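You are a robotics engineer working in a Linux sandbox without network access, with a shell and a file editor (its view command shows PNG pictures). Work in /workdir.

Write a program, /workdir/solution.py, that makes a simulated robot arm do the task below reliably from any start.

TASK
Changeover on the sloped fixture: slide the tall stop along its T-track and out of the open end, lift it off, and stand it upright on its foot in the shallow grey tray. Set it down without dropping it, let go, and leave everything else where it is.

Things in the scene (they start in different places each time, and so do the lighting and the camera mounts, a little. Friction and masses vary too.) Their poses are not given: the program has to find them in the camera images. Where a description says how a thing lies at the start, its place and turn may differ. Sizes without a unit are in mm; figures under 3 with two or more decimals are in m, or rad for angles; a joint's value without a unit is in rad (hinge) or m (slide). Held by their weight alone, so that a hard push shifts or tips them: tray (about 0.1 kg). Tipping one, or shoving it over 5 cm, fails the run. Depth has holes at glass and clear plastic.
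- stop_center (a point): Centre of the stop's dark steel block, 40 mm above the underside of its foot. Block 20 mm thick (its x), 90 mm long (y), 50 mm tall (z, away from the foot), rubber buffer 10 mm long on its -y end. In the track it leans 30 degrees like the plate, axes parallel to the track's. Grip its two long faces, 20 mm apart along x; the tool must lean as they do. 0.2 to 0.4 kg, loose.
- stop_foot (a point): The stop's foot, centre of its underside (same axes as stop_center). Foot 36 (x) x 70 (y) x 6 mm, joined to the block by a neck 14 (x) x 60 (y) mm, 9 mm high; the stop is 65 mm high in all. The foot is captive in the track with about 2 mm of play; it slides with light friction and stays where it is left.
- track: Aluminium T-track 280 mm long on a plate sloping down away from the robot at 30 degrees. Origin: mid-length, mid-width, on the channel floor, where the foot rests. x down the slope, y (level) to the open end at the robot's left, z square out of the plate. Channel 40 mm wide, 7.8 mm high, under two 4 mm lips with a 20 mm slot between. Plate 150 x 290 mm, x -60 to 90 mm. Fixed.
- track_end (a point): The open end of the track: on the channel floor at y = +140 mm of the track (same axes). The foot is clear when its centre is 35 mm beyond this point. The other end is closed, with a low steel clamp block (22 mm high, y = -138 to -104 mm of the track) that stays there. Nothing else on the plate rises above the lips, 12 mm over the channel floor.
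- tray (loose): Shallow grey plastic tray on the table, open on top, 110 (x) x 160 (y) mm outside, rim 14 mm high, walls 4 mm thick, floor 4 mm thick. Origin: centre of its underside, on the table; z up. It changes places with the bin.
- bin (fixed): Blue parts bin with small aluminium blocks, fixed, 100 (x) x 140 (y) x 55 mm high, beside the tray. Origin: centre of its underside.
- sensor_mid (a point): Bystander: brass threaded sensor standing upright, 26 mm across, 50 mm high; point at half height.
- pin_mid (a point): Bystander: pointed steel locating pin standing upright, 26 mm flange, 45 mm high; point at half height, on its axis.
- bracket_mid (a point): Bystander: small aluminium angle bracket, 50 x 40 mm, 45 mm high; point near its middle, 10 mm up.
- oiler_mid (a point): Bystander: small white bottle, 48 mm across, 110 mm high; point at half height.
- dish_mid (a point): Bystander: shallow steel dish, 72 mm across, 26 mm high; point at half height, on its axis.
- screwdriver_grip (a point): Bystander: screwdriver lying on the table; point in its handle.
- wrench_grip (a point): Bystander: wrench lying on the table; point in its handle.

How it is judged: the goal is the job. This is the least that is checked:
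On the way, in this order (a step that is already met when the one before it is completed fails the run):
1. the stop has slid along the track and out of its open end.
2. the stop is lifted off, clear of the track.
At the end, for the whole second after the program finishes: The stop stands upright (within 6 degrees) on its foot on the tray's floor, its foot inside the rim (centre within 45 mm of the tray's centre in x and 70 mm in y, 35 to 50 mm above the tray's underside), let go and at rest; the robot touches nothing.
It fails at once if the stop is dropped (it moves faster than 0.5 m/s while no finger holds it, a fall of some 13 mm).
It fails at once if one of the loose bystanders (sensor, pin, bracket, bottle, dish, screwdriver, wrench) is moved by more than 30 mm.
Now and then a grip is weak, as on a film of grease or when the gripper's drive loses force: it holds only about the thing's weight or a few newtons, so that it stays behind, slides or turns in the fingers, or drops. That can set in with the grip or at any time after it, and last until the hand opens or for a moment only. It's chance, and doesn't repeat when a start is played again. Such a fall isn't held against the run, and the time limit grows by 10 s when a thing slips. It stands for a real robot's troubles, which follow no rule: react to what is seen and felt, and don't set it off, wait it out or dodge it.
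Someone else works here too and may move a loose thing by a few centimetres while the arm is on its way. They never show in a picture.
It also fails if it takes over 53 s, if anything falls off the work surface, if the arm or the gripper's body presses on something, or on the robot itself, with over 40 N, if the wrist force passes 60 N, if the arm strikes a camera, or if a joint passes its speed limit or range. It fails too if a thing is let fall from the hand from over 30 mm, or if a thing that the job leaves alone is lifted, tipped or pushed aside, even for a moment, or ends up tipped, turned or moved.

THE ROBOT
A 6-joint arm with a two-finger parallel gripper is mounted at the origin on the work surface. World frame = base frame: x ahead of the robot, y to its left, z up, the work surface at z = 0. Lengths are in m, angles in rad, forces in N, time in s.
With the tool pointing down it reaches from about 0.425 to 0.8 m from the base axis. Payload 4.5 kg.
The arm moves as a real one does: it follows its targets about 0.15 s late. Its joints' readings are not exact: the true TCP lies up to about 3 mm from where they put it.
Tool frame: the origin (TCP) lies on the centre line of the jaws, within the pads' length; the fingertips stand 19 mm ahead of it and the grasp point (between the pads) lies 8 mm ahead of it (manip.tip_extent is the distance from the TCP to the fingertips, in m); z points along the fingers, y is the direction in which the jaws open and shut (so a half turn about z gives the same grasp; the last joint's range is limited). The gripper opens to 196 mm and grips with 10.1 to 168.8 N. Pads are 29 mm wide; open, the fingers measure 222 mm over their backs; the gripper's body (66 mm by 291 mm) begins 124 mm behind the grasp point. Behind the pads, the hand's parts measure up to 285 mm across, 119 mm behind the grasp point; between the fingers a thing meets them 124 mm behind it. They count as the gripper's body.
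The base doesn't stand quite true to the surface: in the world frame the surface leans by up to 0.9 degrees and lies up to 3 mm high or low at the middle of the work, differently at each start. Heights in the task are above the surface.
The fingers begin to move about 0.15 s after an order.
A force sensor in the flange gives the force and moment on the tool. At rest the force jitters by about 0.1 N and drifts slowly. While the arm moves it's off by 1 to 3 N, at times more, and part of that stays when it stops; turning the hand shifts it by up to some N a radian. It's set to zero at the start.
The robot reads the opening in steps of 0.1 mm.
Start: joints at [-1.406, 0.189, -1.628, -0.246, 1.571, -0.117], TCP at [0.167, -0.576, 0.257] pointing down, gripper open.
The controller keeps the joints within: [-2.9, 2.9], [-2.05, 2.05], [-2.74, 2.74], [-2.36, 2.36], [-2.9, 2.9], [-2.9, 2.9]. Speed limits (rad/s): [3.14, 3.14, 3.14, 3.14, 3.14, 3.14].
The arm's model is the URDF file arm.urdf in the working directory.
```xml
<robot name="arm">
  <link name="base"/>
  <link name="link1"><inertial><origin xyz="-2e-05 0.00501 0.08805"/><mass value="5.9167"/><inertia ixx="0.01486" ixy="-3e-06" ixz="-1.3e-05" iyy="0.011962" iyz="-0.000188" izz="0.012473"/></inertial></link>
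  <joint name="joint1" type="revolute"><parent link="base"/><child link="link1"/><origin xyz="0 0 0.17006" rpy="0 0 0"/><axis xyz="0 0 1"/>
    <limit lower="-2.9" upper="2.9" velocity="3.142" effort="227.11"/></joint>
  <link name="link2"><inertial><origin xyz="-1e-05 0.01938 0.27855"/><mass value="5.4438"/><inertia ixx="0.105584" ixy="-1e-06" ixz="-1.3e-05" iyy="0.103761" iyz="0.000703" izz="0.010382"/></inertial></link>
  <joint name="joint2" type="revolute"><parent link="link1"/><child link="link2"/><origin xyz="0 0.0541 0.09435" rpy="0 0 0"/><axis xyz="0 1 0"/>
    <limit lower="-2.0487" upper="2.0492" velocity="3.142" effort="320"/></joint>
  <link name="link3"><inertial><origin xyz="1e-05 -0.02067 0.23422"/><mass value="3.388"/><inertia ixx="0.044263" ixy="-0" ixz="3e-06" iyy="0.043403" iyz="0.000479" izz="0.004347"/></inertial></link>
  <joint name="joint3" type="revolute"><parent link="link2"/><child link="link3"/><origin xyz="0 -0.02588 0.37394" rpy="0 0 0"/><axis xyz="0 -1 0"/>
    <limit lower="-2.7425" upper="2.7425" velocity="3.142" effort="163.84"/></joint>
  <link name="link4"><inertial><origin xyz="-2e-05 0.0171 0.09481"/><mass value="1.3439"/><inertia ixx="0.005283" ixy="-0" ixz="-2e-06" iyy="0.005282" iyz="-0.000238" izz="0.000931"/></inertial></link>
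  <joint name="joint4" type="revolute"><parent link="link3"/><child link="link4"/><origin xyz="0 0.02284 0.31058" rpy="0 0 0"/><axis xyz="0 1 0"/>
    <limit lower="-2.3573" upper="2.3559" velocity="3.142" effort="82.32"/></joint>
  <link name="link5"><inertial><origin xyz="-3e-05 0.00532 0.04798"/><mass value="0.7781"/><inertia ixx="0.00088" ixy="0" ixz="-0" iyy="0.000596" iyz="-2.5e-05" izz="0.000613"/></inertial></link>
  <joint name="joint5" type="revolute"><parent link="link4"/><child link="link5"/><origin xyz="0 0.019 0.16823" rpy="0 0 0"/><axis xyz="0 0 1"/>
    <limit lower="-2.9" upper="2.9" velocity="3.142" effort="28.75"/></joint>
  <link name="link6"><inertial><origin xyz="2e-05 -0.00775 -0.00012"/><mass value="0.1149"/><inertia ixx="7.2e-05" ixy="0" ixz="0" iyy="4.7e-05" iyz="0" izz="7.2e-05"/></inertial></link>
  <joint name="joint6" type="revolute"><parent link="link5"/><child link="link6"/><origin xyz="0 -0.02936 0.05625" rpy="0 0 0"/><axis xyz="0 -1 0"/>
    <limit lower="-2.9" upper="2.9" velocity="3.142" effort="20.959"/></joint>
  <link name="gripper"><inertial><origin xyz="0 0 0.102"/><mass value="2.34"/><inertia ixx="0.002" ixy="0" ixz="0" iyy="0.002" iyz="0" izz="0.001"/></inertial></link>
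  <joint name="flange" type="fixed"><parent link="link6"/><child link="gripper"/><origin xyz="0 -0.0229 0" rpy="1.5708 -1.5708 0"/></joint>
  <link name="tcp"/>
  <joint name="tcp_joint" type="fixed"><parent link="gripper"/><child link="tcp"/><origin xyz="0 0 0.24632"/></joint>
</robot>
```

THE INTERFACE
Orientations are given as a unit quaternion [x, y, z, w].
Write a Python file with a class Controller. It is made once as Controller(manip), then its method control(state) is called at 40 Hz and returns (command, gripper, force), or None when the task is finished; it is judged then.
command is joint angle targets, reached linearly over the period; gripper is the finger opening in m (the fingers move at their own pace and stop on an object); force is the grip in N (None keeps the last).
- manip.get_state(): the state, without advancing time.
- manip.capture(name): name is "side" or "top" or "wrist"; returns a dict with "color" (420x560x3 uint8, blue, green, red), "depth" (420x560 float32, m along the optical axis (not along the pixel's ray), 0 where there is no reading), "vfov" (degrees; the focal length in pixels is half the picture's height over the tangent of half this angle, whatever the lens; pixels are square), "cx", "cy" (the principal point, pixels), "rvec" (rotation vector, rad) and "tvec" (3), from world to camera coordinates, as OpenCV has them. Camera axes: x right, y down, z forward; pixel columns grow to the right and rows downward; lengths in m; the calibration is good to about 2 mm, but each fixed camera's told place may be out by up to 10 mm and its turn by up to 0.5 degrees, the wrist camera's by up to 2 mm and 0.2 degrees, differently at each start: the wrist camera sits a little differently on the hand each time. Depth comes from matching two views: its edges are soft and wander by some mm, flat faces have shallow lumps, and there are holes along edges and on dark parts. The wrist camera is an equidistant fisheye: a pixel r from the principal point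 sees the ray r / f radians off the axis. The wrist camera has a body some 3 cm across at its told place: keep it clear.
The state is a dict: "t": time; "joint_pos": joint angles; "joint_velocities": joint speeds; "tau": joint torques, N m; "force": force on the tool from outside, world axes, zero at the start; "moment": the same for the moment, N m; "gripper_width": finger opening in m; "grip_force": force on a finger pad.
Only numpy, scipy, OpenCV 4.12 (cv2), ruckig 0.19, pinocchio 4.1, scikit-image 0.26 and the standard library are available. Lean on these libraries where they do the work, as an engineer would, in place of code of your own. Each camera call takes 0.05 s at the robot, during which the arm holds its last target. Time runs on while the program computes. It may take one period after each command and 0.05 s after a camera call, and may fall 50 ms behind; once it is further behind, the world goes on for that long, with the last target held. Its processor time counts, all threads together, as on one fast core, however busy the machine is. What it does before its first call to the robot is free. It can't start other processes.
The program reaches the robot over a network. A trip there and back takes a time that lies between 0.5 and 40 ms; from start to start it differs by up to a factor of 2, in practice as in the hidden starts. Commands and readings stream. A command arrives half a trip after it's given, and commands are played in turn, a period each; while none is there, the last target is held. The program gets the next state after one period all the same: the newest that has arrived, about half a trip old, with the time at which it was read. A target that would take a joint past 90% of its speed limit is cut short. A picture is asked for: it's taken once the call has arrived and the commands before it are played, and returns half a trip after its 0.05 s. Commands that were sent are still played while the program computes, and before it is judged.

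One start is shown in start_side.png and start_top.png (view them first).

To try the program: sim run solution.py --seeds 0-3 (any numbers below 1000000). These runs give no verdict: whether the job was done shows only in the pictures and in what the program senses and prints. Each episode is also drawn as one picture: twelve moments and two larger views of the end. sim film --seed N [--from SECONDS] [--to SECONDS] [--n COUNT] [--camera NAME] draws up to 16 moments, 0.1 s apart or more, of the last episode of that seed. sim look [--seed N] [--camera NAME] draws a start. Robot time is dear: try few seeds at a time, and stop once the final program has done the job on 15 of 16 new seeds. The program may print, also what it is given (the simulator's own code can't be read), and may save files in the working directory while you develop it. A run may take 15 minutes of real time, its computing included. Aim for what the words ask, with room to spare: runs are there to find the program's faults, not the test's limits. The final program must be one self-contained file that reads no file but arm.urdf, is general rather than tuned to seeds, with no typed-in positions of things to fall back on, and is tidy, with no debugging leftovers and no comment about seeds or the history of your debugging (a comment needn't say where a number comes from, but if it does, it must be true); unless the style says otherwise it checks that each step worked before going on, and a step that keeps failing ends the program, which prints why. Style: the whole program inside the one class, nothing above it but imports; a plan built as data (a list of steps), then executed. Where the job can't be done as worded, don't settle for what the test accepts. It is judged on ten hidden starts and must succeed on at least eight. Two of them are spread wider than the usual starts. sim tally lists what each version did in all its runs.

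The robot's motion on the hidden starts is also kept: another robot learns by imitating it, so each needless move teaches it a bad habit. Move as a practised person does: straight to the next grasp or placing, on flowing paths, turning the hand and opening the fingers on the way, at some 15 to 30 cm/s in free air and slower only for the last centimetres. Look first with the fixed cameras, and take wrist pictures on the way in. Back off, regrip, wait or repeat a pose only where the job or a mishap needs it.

View /workdir/start_side.png

View /workdir/start_top.png

```bash
cd /workdir; ls -la; sim --help; sim run --help; sim look --help; sim film --help; nproc; python3 -c "import matplotlib; print(matplotlib.__version__)"
```

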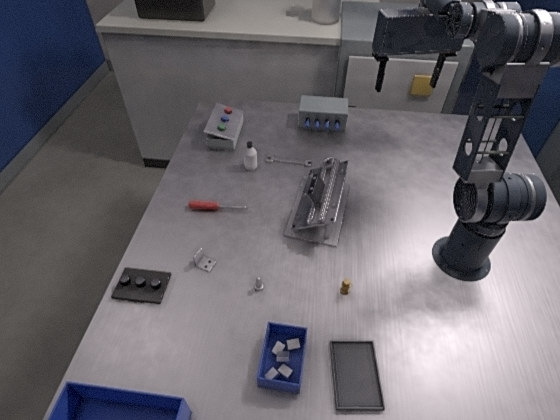

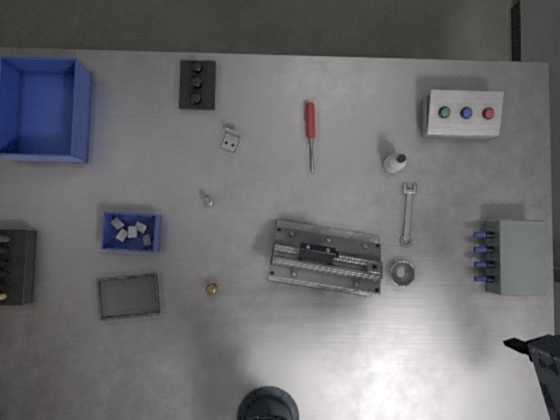

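```text
total 600
drwxr-xr-x  3 agent agent   4096 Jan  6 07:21 .
drwxr-xr-x 23 root  root    4096 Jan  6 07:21 ..
-rw-r--r--  1 agent agent   3059 Jan  1  1970 arm.urdf
drwxr-xr-x  2 agent agent   4096 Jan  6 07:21 pics
-rw-r--r--  1 agent agent 320398 Jan  1  1970 start_side.png
-rw-r--r--  1 agent agent 271235 Jan  1  1970 start_top.png
usage: sim [-h] {run,look,film,tally} ...

positional arguments:
  {run,look,film,tally}

options:
  -h, --help            show this help message and exit
usage: sim run [-h] [--seeds SEEDS] [--film] program

positional arguments:
  program

options:
  -h, --help     show this help message and exit
  --seeds SEEDS
  --film
usage: sim look [-h] [--seed SEED] [--camera CAMERA]

options:
  -h, --help       show this help message and exit
  --seed SEED
  --camera CAMERA
usage: sim film [-h] [--seed SEED] [--from START] [--to STOP] [--n N]
                [--camera CAMERA]

options:
  -h, --help       show this help message and exit
  --seed SEED
  --from START
  --to STOP
  --n N
  --camera CAMERA
4
Traceback (most recent call last):
  File "<string>", line 1, in <module>
    import matplotlib; print(matplotlib.__version__)
    ^^^^^^^^^^^^^^^^^
ModuleNotFoundError: No module named 'matplotlib'
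```

```bash
cd /workdir; mkdir -p data; cat > cap.py <<'E'
import numpy as np, pickle, os, time
class Controller:
    def __init__(s, manip):
        s.m=manip
        print([a for a in dir(manip) if not a.startswith('_')], manip.tip_extent)
    def control(s, st):
        d={n:s.m.capture(n) for n in ('top','side','wrist')}
        d['state']=st
        print(st, s.m.get_state()['t'])
        pickle.dump(d,open('data/cap_%d.pkl'%time.time_ns(),'wb'))
        return None
E
time sim run cap.py --seeds 0-5; ls data pics
```

```text
seed 0: ran (1.46 s)
  peaks (forces smoothed over 0.04 s; joint_speed as a share of its limit): {'wrist_N': 0.03, 'joint_speed': 0.0}
  printed:
    ['PlanningError', 'capture', 'get_state', 'tip_extent'] 0.019
    {'t': 0.0, 'joint_pos': array([-1.40602745,  0.18886594, -1.62872009, -0.24560957,  1.57080177,
           -0.11707373]), 'joint_velocities': array([ 0.00042261, -0.00098644, -0.00066841, -0.00067956, -0.00098439,
           -0.0001393 ]), 'tau': array([-8.76063703e-02, -4.25293792e+01,  2.92876000e+01, -8.22414894e+00,
           -1.42434589e-02,  2.84735913e-03]), 'force': array([0., 0., 0.]), 'moment': array([-5.57705091e-05, -7.84708880e-04,  4.74678562e-04]), 'grip_force': 0.0, 'gripper_width': 0.196524} 0.1583
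seed 1: ran (1.46 s)
  peaks (forces smoothed over 0.04 s; joint_speed as a share of its limit): {'wrist_N': 0.04, 'joint_speed': 0.0}
  printed:
    ['PlanningError', 'capture', 'get_state', 'tip_extent'] 0.019
    {'t': 0.0, 'joint_pos': array([-1.40599897,  0.18889909, -1.6280047 , -0.24564018,  1.57080524,
           -0.1169828 ]), 'joint_velocities': array([-1.51644244e-04, -7.47097209e-04, -7.73842316e-05,  2.29337698e-04,
            7.35761929e-04,  1.14390065e-03]), 'tau': array([ 4.75097410e-01, -4.27628197e+01,  3.13418610e+01, -8.20728604e+00,
            3.87963871e-02,  6.69409235e-03]), 'force': array([0., 0., 0.]), 'moment': array([0.00909522, 0.00606313, 0.00342718]), 'grip_force': 0.0, 'gripper_width': 0.196524} 0.1583
seed 2: ran (1.46 s)
  peaks (forces smoothed over 0.04 s; joint_speed as a share of its limit): {'wrist_N': 0.04, 'joint_speed': 0.0}
  printed:
    ['PlanningError', 'capture', 'get_state', 'tip_extent'] 0.019
    {'t': 0.0, 'joint_pos': array([-1.40594525,  0.18890268, -1.62799113, -0.24560982,  1.57077575,
           -0.11695539]), 'joint_velocities': array([-0.00033744, -0.00104477,  0.00157394,  0.0001459 ,  0.00037079,
           -0.00086509]), 'tau': array([-2.20544299e-01, -4.24738301e+01,  3.14159435e+01, -8.23754316e+00,
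           -2.43418304e-02, -5.16849236e-03]), 'force': array([0., 0., 0.]), 'moment': array([-0.00013962,  0.00132134,  0.00099641]), 'grip_force': 0.0, 'gripper_width': 0.196524} 0.1583
seed 3: ran (1.46 s)
  peaks (forces smoothed over 0.04 s; joint_speed as a share of its limit): {'wrist_N': 0.05, 'joint_speed': 0.0}
  printed:
    ['PlanningError', 'capture', 'get_state', 'tip_extent'] 0.019
    {'t': 0.0, 'joint_pos': array([-1.40597451,  0.18929176, -1.62877693, -0.24561864,  1.57086395,
           -0.1170012 ]), 'joint_velocities': array([-0.00046691,  0.00043122,  0.00018978,  0.00082562, -0.00011403,
           -0.0001959 ]), 'tau': array([-5.81918182e-01, -3.72552649e+01,  2.92196784e+01, -8.19378257e+00,
           -5.81927747e-02, -1.03685000e-03]), 'force': array([0., 0., 0.]), 'moment': array([-0.00716016,  0.00112148,  0.00545837]), 'grip_force': 0.0, 'gripper_width': 0.196524} 0.1583
seed 4: ran (1.46 s)
  peaks (forces smoothed over 0.04 s; joint_speed as a share of its limit): {'wrist_N': 0.03, 'joint_speed': 0.0}
  printed:
    ['PlanningError', 'capture', 'get_state', 'tip_extent'] 0.019
    {'t': 0.0, 'joint_pos': array([-1.40599003,  0.18889908, -1.62875339, -0.24558972,  1.57081376,
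           -0.11700315]), 'joint_velocities': array([-0.00019834, -0.0004972 , -0.00050295,  0.00024856, -0.00029493,
            0.00028699]), 'tau': array([ 3.68108523e-01, -4.28819260e+01,  2.92024356e+01, -8.19100545e+00,
            1.43785107e-02, -3.93358723e-03]), 'force': array([0., 0., 0.]), 'moment': array([ 0.00127016, -0.00237562,  0.01111672]), 'grip_force': 0.0, 'gripper_width': 0.196524} 0.1583
seed 5: ran (1.46 s)
  peaks (forces smoothed over 0.04 s; joint_speed as a share of its limit): {'wrist_N': 0.03, 'joint_speed': 0.0}
  printed:
    ['PlanningError', 'capture', 'get_state', 'tip_extent'] 0.019
    {'t': 0.0, 'joint_pos': array([-1.40597669,  0.18886298, -1.62876524, -0.24566955,  1.5708252 ,
           -0.11704656]), 'joint_velocities': array([-1.57145506e-05,  2.05686352e-04, -5.28488539e-04, -3.34290894e-04,
            3.67985900e-04, -1.28006874e-05]), 'tau': array([-1.52148645e-01, -4.24033116e+01,  2.93159647e+01, -8.23368980e+00,
           -2.45079193e-02,  3.32636788e-03]), 'force': array([0., 0., 0.]), 'moment': array([-0.01069863, -0.00376283, -0.00091274]), 'grip_force': 0.0, 'gripper_width': 0.196524} 0.1583
6 run
data:
cap_1799220086474433240.pkl
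cap_1799220086573505772.pkl
cap_1799220086676854223.pkl
cap_1799220086980975829.pkl
cap_1799220090322112697.pkl
cap_1799220090614749410.pkl

pics:

real	0m8.979s
user	0m0.033s
sys	0m0.004s
```

```bash
cd /workdir; cat > v.py <<'E'
import pickle,glob,numpy as np,cv2
np.set_printoptions(precision=4,suppress=True)
fs=sorted(glob.glob('data/cap_*'))
rows=[]
for f in fs:
    d=pickle.load(open(f,'rb'))
    r=[]
    for n in ('top','side','wrist'):
        c=d[n]; R=cv2.Rodrigues(np.array(c['rvec']))[0]
        print(n,c['vfov'],c['cx'],c['cy'],-R.T@np.array(c['tvec']).ravel(),R[2],R[0], list(c))
        r.append(c['color'])
    rows.append(np.hstack(r))
cv2.imwrite('a.png',np.vstack(rows[:3]));cv2.imwrite('b.png',np.vstack(rows[3:]))
d=pickle.load(open(fs[0],'rb'))
o=[]
for n in ('top','side','wrist'):
    c=d[n];z=c['depth'];lo,hi=np.percentile(z[z>0],[2,80]);im=cv2.applyColorMap(np.uint8(np.clip((z-lo)/(hi-lo),0,1)*255),cv2.COLORMAP_TURBO);im[z==0]=0;o.append(im)
cv2.imwrite('c.png',np.hstack(o))
E
python3 v.py
```

View /workdir/a.png

View /workdir/b.png

View /workdir/c.png

```text
top 51.01240769723681 284.3554006947858 210.81918523581993 [ 0.4761 -0.03    1.2605] [ 0.0706  0.0121 -0.9974] [ 0.0237 -0.9997 -0.0105] ['color', 'depth', 'vfov', 'cx', 'cy', 'rvec', 'tvec']
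side 57.59281514286059 275.41149385094263 208.81996701276535 [0.4554 0.7763 0.9153] [ 0.0951 -0.7115 -0.6962] [-0.9922 -0.1239 -0.0089] ['color', 'depth', 'vfov', 'cx', 'cy', 'rvec', 'tvec']
wrist 58.29263445506375 276.5422285200545 214.66831406556003 [ 0.1977 -0.6411  0.4825] [-0.0535  0.1875 -0.9808] [-0.9603 -0.2788 -0.0009] ['color', 'depth', 'vfov', 'cx', 'cy', 'rvec', 'tvec']
top 51.01240769723681 284.3554006947858 210.81918523581993 [ 0.479  -0.0212  1.2634] [ 0.0904 -0.0133 -0.9958] [ 0.0139 -0.9998  0.0146] ['color', 'depth', 'vfov', 'cx', 'cy', 'rvec', 'tvec']
side 57.59281514286059 275.41149385094263 208.81996701276535 [0.4841 0.7629 0.958 ] [ 0.098  -0.6763 -0.73  ] [-0.9903 -0.1385 -0.0046] ['color', 'depth', 'vfov', 'cx', 'cy', 'rvec', 'tvec']
wrist 58.29263445506375 276.5422285200545 214.66831406556003 [ 0.1977 -0.6411  0.4833] [-0.0533  0.1863 -0.981 ] [-0.9603 -0.2788 -0.0008] ['color', 'depth', 'vfov', 'cx', 'cy', 'rvec', 'tvec']
top 51.01240769723681 284.3554006947858 210.81918523581993 [ 0.483  -0.022   1.2554] [ 0.0783  0.0025 -0.9969] [-0.02   -0.9998 -0.0041] ['color', 'depth', 'vfov', 'cx', 'cy', 'rvec', 'tvec']
side 57.59281514286059 275.41149385094263 208.81996701276535 [0.5008 0.7672 0.9283] [ 0.0661 -0.6883 -0.7224] [-0.9955 -0.0949 -0.0007] ['color', 'depth', 'vfov', 'cx', 'cy', 'rvec', 'tvec']
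wrist 58.29263445506375 276.5422285200545 214.66831406556003 [ 0.1977 -0.6412  0.4833] [-0.0533  0.1863 -0.981 ] [-0.9603 -0.2788 -0.0007] ['color', 'depth', 'vfov', 'cx', 'cy', 'rvec', 'tvec']
top 51.01240769723681 284.3554006947858 210.81918523581993 [ 0.4902 -0.0455  1.239 ] [ 0.0803  0.0057 -0.9968] [-0.0102 -0.9999 -0.0065] ['color', 'depth', 'vfov', 'cx', 'cy', 'rvec', 'tvec']
side 57.59281514286059 275.41149385094263 208.81996701276535 [0.4898 0.7449 0.9224] [ 0.0785 -0.6845 -0.7248] [-0.9912 -0.1315  0.0168] ['color', 'depth', 'vfov', 'cx', 'cy', 'rvec', 'tvec']
wrist 58.29263445506375 276.5422285200545 214.66831406556003 [ 0.1976 -0.641   0.4828] [-0.0534  0.187  -0.9809] [-0.9603 -0.2788 -0.0008] ['color', 'depth', 'vfov', 'cx', 'cy', 'rvec', 'tvec']
top 51.01240769723681 284.3554006947858 210.81918523581993 [ 0.4804 -0.0334  1.2598] [ 0.085   0.0136 -0.9963] [ 0.0093 -0.9999 -0.0129] ['color', 'depth', 'vfov', 'cx', 'cy', 'rvec', 'tvec']
side 57.59281514286059 275.41149385094263 208.81996701276535 [0.513  0.7404 0.9442] [ 0.0392 -0.6827 -0.7297] [-0.9971 -0.0745  0.0161] ['color', 'depth', 'vfov', 'cx', 'cy', 'rvec', 'tvec']
wrist 58.29263445506375 276.5422285200545 214.66831406556003 [ 0.1976 -0.641   0.4828] [-0.0534  0.187  -0.9809] [-0.9603 -0.2788 -0.0008] ['color', 'depth', 'vfov', 'cx', 'cy', 'rvec', 'tvec']
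top 51.01240769723681 284.3554006947858 210.81918523581993 [ 0.4798 -0.0286  1.2441] [ 0.0763 -0.0061 -0.9971] [-0.0189 -0.9998  0.0046] ['color', 'depth', 'vfov', 'cx', 'cy', 'rvec', 'tvec']
side 57.59281514286059 275.41149385094263 208.81996701276535 [0.4703 0.7506 0.945 ] [ 0.0892 -0.6856 -0.7224] [-0.994  -0.107  -0.0212] ['color', 'depth', 'vfov', 'cx', 'cy', 'rvec', 'tvec']
wrist 58.29263445506375 276.5422285200545 214.66831406556003 [ 0.1976 -0.641   0.4828] [-0.0534  0.187  -0.9809] [-0.9603 -0.2788 -0.0008] ['color', 'depth', 'vfov', 'cx', 'cy', 'rvec', 'tvec']
```

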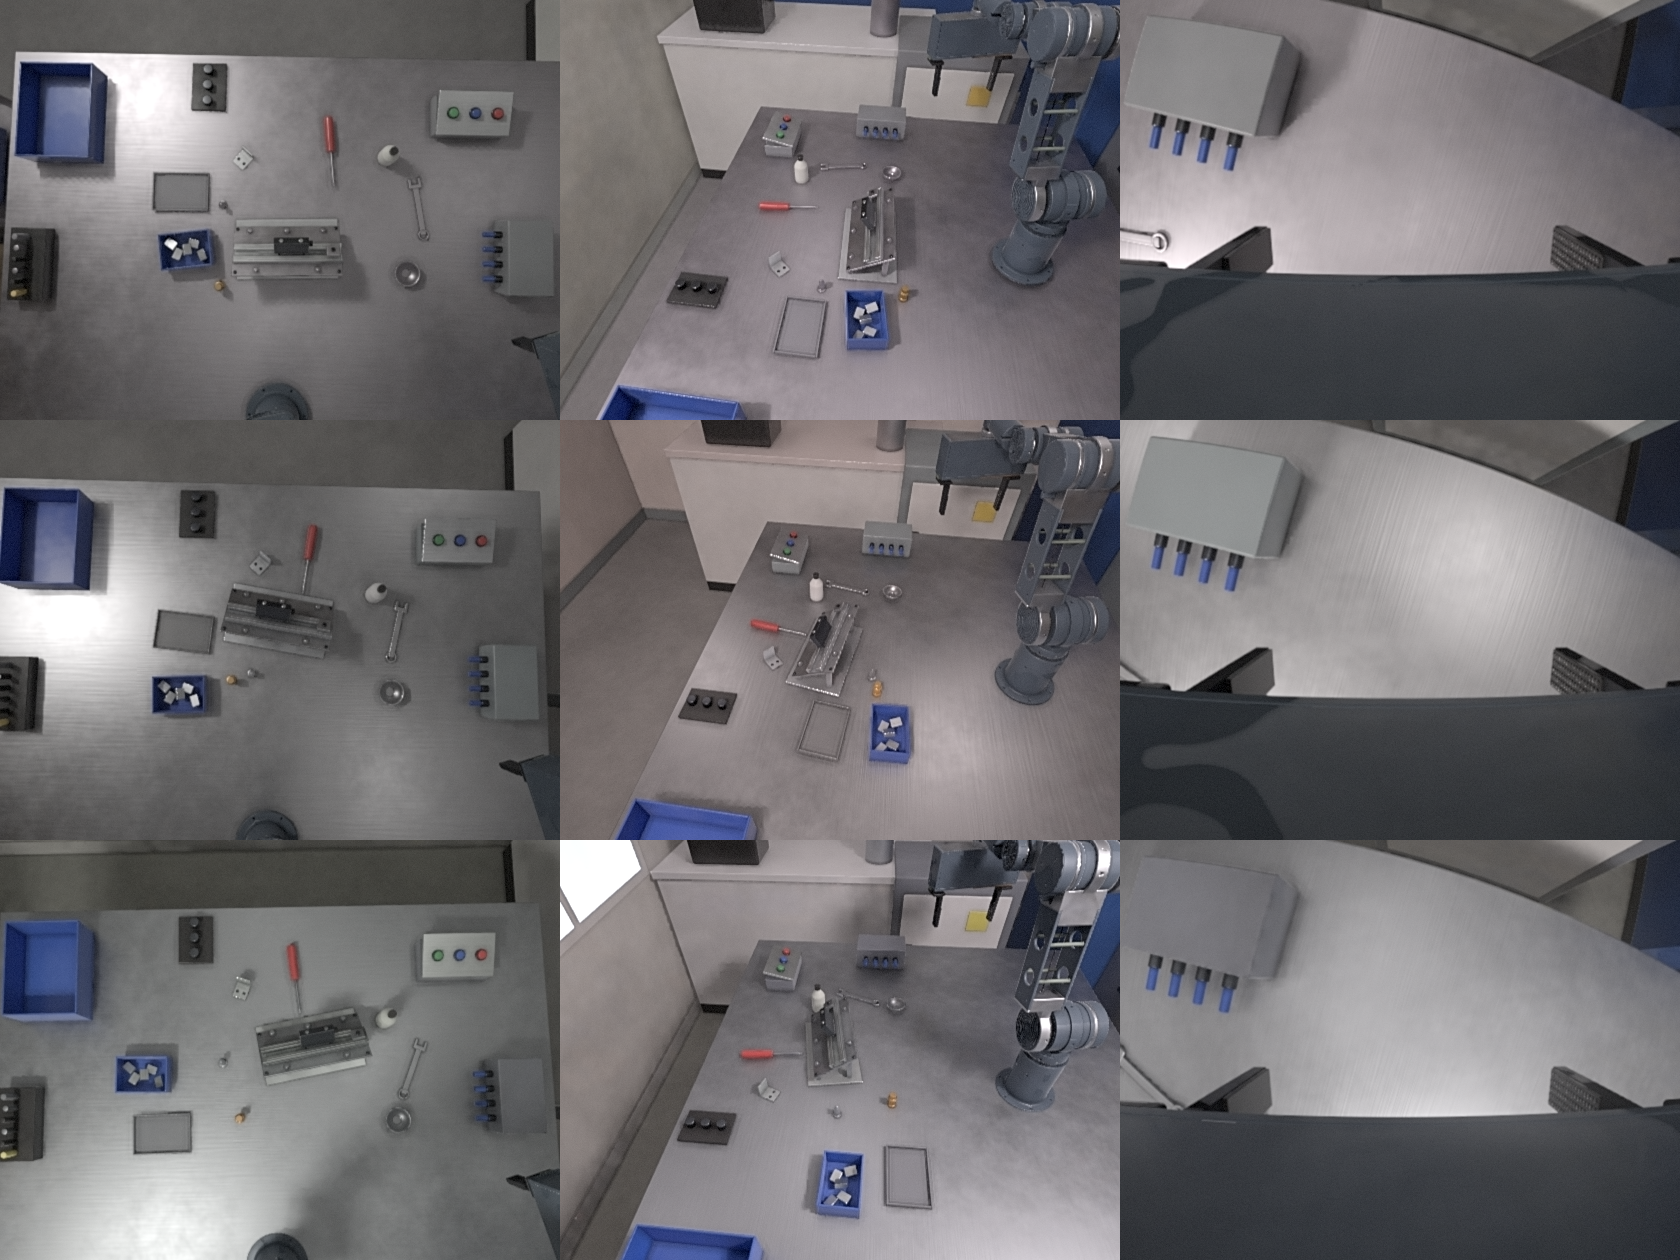

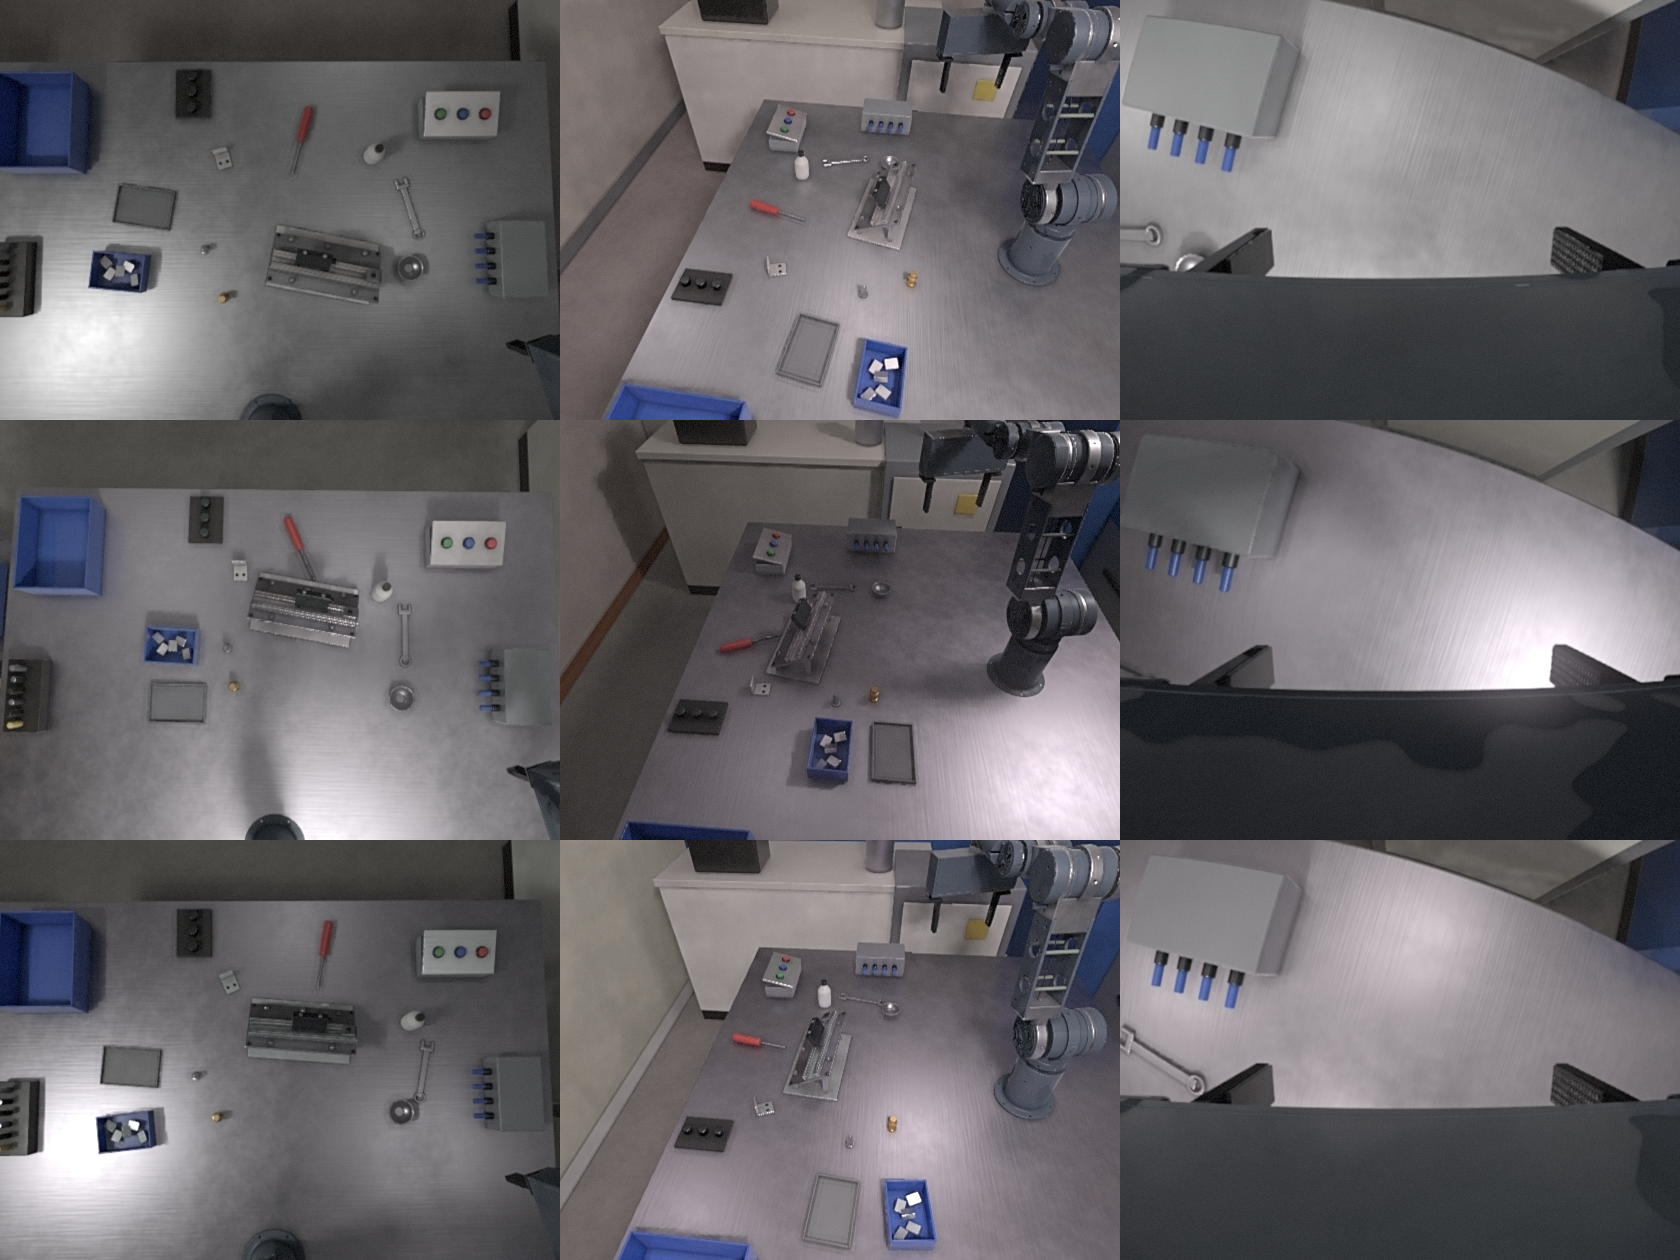

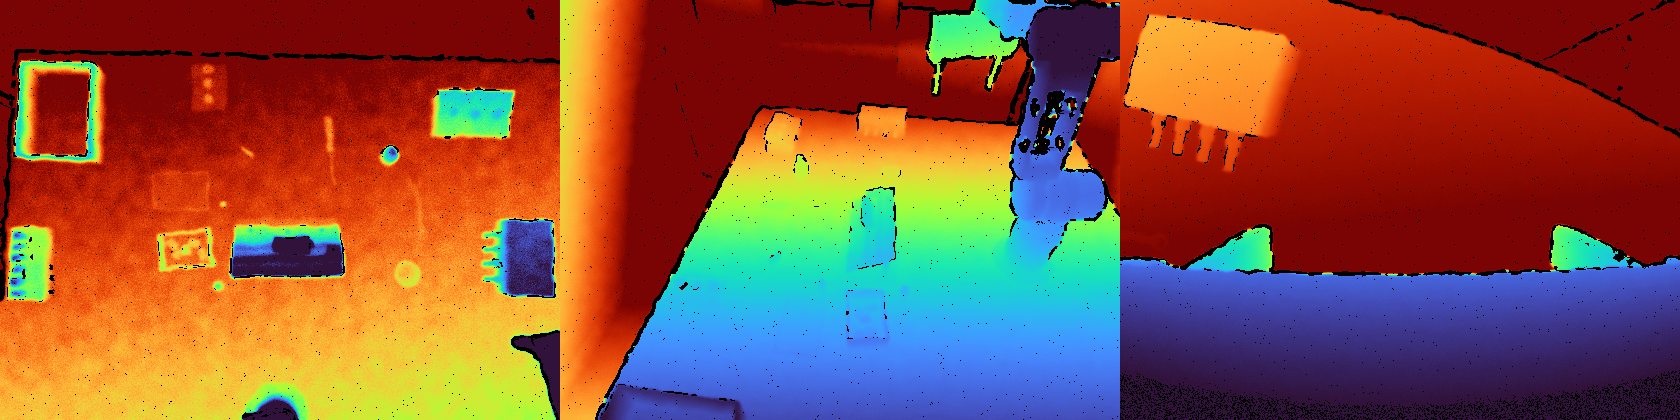

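```bash
cd /workdir; cat > u.py <<'E'
import pickle,glob,numpy as np,cv2,pinocchio as pin
np.set_printoptions(precision=4,suppress=True,linewidth=150)
M=pin.buildModelFromUrdf('arm.urdf');D=M.createData();F=M.getFrameId('tcp')
def fk(q):
    pin.framesForwardKinematics(M,D,np.array(q));return D.oMf[F].homogeneous.copy()
def cam(c):
    R=cv2.Rodrigues(np.array(c['rvec']))[0];T=np.eye(4);T[:3,:3]=R.T;T[:3,3]=-R.T@np.array(c['tvec']).ravel();return T
def cloud(c,fish=False):
    f=210/np.tan(np.radians(c['vfov'])/2)
    v,u=np.mgrid[:420,:560];x=(u-c['cx'])/f;y=(v-c['cy'])/f
    if fish:
        r=np.hypot(x,y)+1e-9;k=np.tan(r)/r;x=x*k;y=y*k
    z=c['depth'];P=np.dstack([x*z,y*z,z]);T=cam(c)
    return P@T[:3,:3].T+T[:3,3],z>0
def col(h,lo,hi,ok=None):
    im=cv2.applyColorMap(np.uint8(np.clip((h-lo)/(hi-lo),0,1)*255),cv2.COLORMAP_TURBO)
    if ok is not None: im[~ok]=0
    return im
def plane(P,ok):
    m=ok&(abs(P[...,2])<.03)&(P[...,0]>.25)&(P[...,0]<.9)&(abs(P[...,1])<.55)
    p=P[m];A=np.c_[p[:,:2],np.ones(len(p))];w=np.ones(len(p),bool)
    for t in(.01,.006,.004,.004):
        k=np.linalg.lstsq(A[w],p[w,2],rcond=None)[0];w=abs(A@k-p[:,2])<t
    return k,(A@k-p[:,2])[w].std()
E
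cat > v.py <<'E'
from u import *
fs=sorted(glob.glob('data/cap_*'))
rows=[]
for f in fs:
    d=pickle.load(open(f,'rb'))
    T=fk(d['state']['joint_pos']);print(np.linalg.inv(T)@cam(d['wrist']))
    r=[]
    for n in ('top','side','wrist'):
        P,ok=cloud(d[n],n=='wrist')
        if n=='wrist':
            m=ok&(abs(P[...,2])<.02);p=P[m];A=np.c_[p[:,:2],np.ones(len(p))];k=np.linalg.lstsq(A,p[:,2],rcond=None)[0];s=(A@k-p[:,2]).std()
        else:k,s=plane(P,ok)
        print(n,k,s,k@[.55,0,1])
        h=P[...,2]-P[...,:2]@k[:2]-k[2]
        if n=='top': r+=[col(h,-.005,.02,ok),col(h,0,.2,ok)]
        if n=='side': r+=[col(h,-.005,.02,ok)]
    rows.append(np.hstack(r))
print(T)
cv2.imwrite('a.png',np.vstack(rows[:3]))
d=pickle.load(open(fs[0],'rb'))
cv2.imwrite('b.png',np.hstack([cv2.resize(d['top']['color'][190:300,210:370],None,fx=5,fy=5,interpolation=cv2.INTER_CUBIC),cv2.resize(d['side']['color'][180:290,230:390],None,fx=5,fy=5,interpolation=cv2.INTER_CUBIC)]))
E
python3 v.py
```

View /workdir/a.png

View /workdir/b.png

```text
[[ 0.0007 -0.9811 -0.1934  0.0709]
 [ 1.      0.0009 -0.0005 -0.0115]
 [ 0.0006 -0.1934  0.9811 -0.2259]
 [ 0.      0.      0.      1.    ]]
top [ 0.013  -0.001  -0.0004] 0.002053741131373122 0.006776118530147843
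side [ 0.016  -0.0041 -0.0091] 0.0019477149371092094 -0.0002647709298629307
wrist [ 0.0213  0.0037 -0.0123] 0.0022431951428257295 -0.0005784676446918754
[[ 0.0008 -0.9811 -0.1933  0.0708]
 [ 1.      0.0009 -0.0005 -0.0115]
 [ 0.0007 -0.1933  0.9811 -0.226 ]
 [ 0.      0.      0.      1.    ]]
top [ 0.0059  0.0124 -0.0017] 0.0020750196156163817 0.001504631986913147
side [ 0.0093  0.0136 -0.0089] 0.0019424591354952297 -0.0038125251155377016
wrist [ 0.0065  0.0078 -0.0033] 0.002052810197545436 0.0002950220631081648
[[ 0.0008 -0.9811 -0.1933  0.0708]
 [ 1.      0.0009 -0.0005 -0.0116]
 [ 0.0007 -0.1933  0.9811 -0.226 ]
 [ 0.      0.      0.      1.    ]]
top [-0.0157  0.007   0.0042] 0.0020609370741846646 -0.004490998125885379
side [-0.0173 -0.0024  0.006 ] 0.0019463367650972693 -0.00356027160385442
wrist [-0.0068 -0.0009  0.0054] 0.0017422677858106993 0.0016894681337131655
[[ 0.0007 -0.9811 -0.1934  0.0708]
 [ 1.      0.0008 -0.0005 -0.0116]
 [ 0.0007 -0.1934  0.9811 -0.2259]
 [ 0.      0.      0.      1.    ]]
top [-0.0021  0.0103  0.0078] 0.0020359285996481616 0.006707060218496277
side [-0.0073  0.012   0.0041] 0.0019359759112216892 0.00012252340826600198
wrist [0.0073 0.0085 0.0041] 0.0017959542313659357 0.008129934149972755
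[[ 0.0008 -0.9811 -0.1933  0.0708]
 [ 1.      0.0009 -0.0005 -0.0115]
 [ 0.0007 -0.1933  0.9811 -0.2259]
 [ 0.      0.      0.      1.    ]]
top [-0.0122 -0.0023  0.0041] 0.0020600364803449677 -0.002568682238445642
side [-0.0135  0.0012  0.0053] 0.0019514555018658847 -0.0021065273452471733
wrist [-0.0037 -0.0031  0.0057] 0.001546139861092975 0.0036423444575800234
[[ 0.0007 -0.9811 -0.1934  0.0708]
 [ 1.      0.0008 -0.0005 -0.0115]
 [ 0.0007 -0.1934  0.9811 -0.2259]
 [ 0.      0.      0.      1.    ]]
top [-0.0014  0.0137 -0.0037] 0.002055053359718491 -0.004456150254632985
side [0.0012 0.0173 0.0027] 0.001968939598273079 0.0033855982073199052
wrist [ 0.0053  0.0113 -0.0037] 0.002415245561304827 -0.0007608985666690388
[[ 0.2781 -0.9605 -0.0002  0.1668]
 [-0.9605 -0.2781  0.0012 -0.5759]
 [-0.0012 -0.0002 -1.      0.257 ]
 [ 0.      0.      0.      1.    ]]
```

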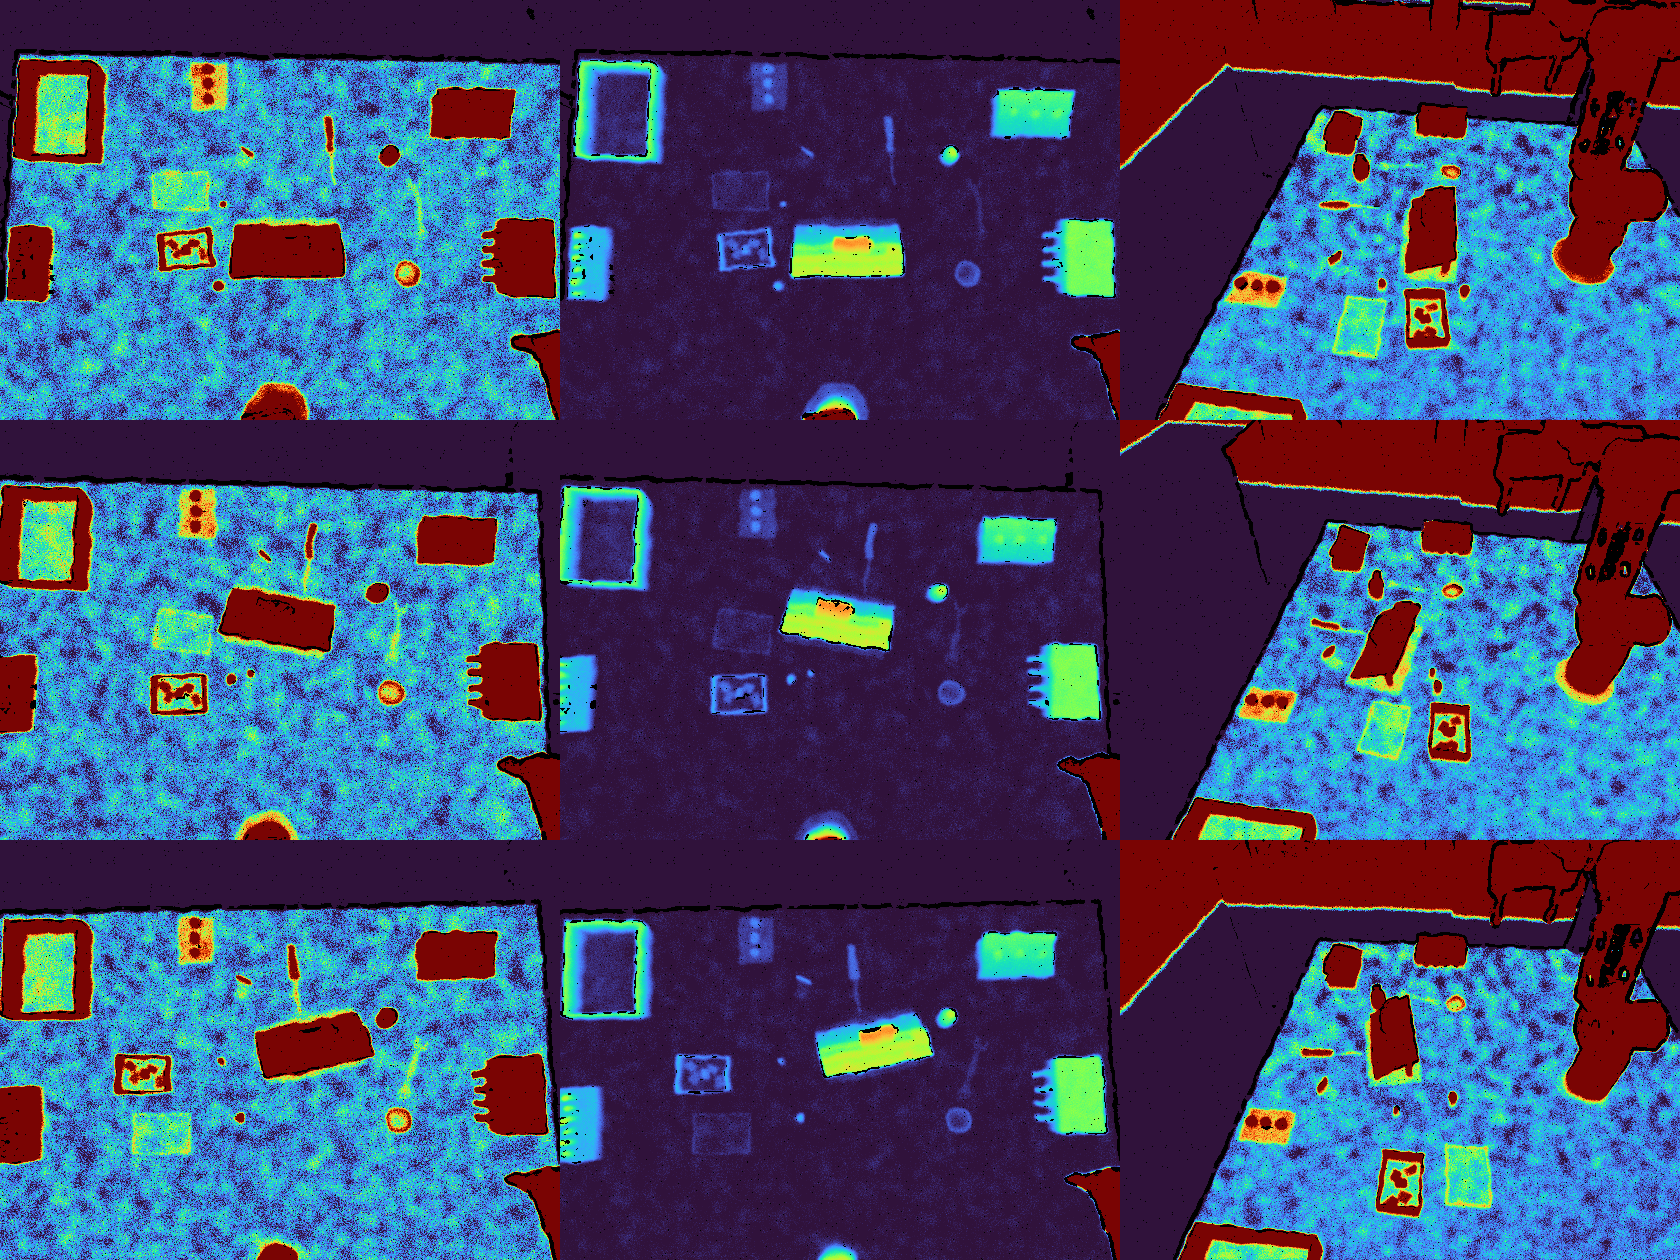

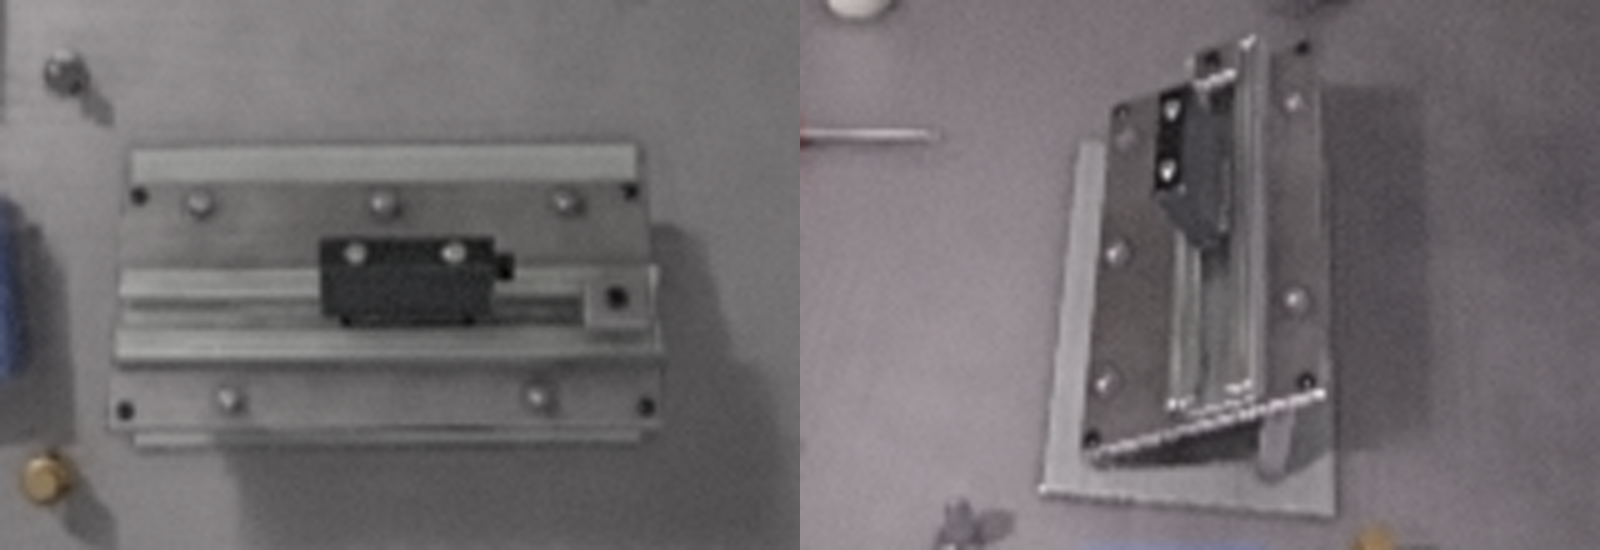

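```bash
cd /workdir; cat > v2.py <<'E'
from u import *
from scipy import ndimage as ni
import time
fs=sorted(glob.glob('data/cap_*'))
out=[]
for f in fs:
    d=pickle.load(open(f,'rb'))
    P,ok=cloud(d['top']);k,s=plane(P,ok)
    h=P[...,2]-P[...,:2]@k[:2]-k[2]
    w=ok.astype('f4');Q=np.dstack([P[...,0],P[...,1],h]).astype('f4')
    S=cv2.GaussianBlur(Q*w[...,None],(0,0),1.5)/(cv2.GaussianBlur(w,(0,0),1.5)[...,None]+1e-6)
    n=np.cross(np.gradient(S,axis=0),np.gradient(S,axis=1));n/=np.linalg.norm(n,axis=2,keepdims=True)+1e-12
    n*=np.sign(n[...,2:])
    m=(n@[.5,0,.866]>np.cos(np.radians(16)))&(h>.02)&(h<.2)&ok
    lab,N=ni.label(ni.binary_closing(ni.binary_opening(m),iterations=4))
    c=np.bincount(lab.ravel())[1:];print(np.sort(c)[::-1][:4])
    b=(lab==c.argmax()+1)&m
    p=Q[b];
    for t in (.008,.005,.004,.004):
        c0=p.mean(0);nn=np.linalg.svd(p-c0,full_matrices=False)[2][2];nn*=np.sign(nn[2])
        p=Q[b];r=(p-c0)@nn;p=p[abs(r-np.percentile(r,35))<t]
    print(c0,nn,np.degrees([np.arccos(nn[2]),np.arctan2(nn[1],nn[0])]))
    y=np.cross([0,0,1],nn);y/=np.linalg.norm(y);x=np.cross(y,nn)
    L=(Q[ok]-c0)@np.c_[x,y,nn]
    L=L[(abs(L[:,0])<.13)&(abs(L[:,1])<.2)&(L[:,2]>-.03)]
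    im=np.zeros((260,1300,3),'u1')
    for a in L:
        if abs(a[1])<.14: im[np.clip(int(180-a[2]*2000),0,259),int(250+a[0]*1900)]=255
        if abs(a[0])<.09: im[np.clip(int(180-a[2]*2000),0,259),int(900+a[1]*1990)]=255
    out.append(im)
cv2.imwrite('a.png',np.vstack(out[:4]))
E
python3 v2.py
```

View /workdir/a.png

```text
[332 269 215  95]
[0.4924 0.063  0.0558] [0.4354 0.0703 0.8975] [26.1707  9.1657]
[629 124 118  52]
[ 0.5773 -0.0091  0.1062] [ 0.1415 -0.0162  0.9898] [ 8.1901 -6.5119]
[377 289 104  46]
[ 0.5537 -0.1006  0.1055] [ 0.0541 -0.0121  0.9985] [  3.1801 -12.5713]
[316 294 163 102]
[ 0.3937 -0.1398  0.1048] [0.0337 0.0044 0.9994] [1.9467 7.5028]
[368 241  94  57]
[ 0.6099 -0.0736  0.1052] [0.0557 0.0058 0.9984] [3.2089 5.952 ]
[189 113  73  63]
[0.6795 0.0021 0.0549] [ 0.6135 -0.076   0.786 ] [38.1869 -7.0593]
```

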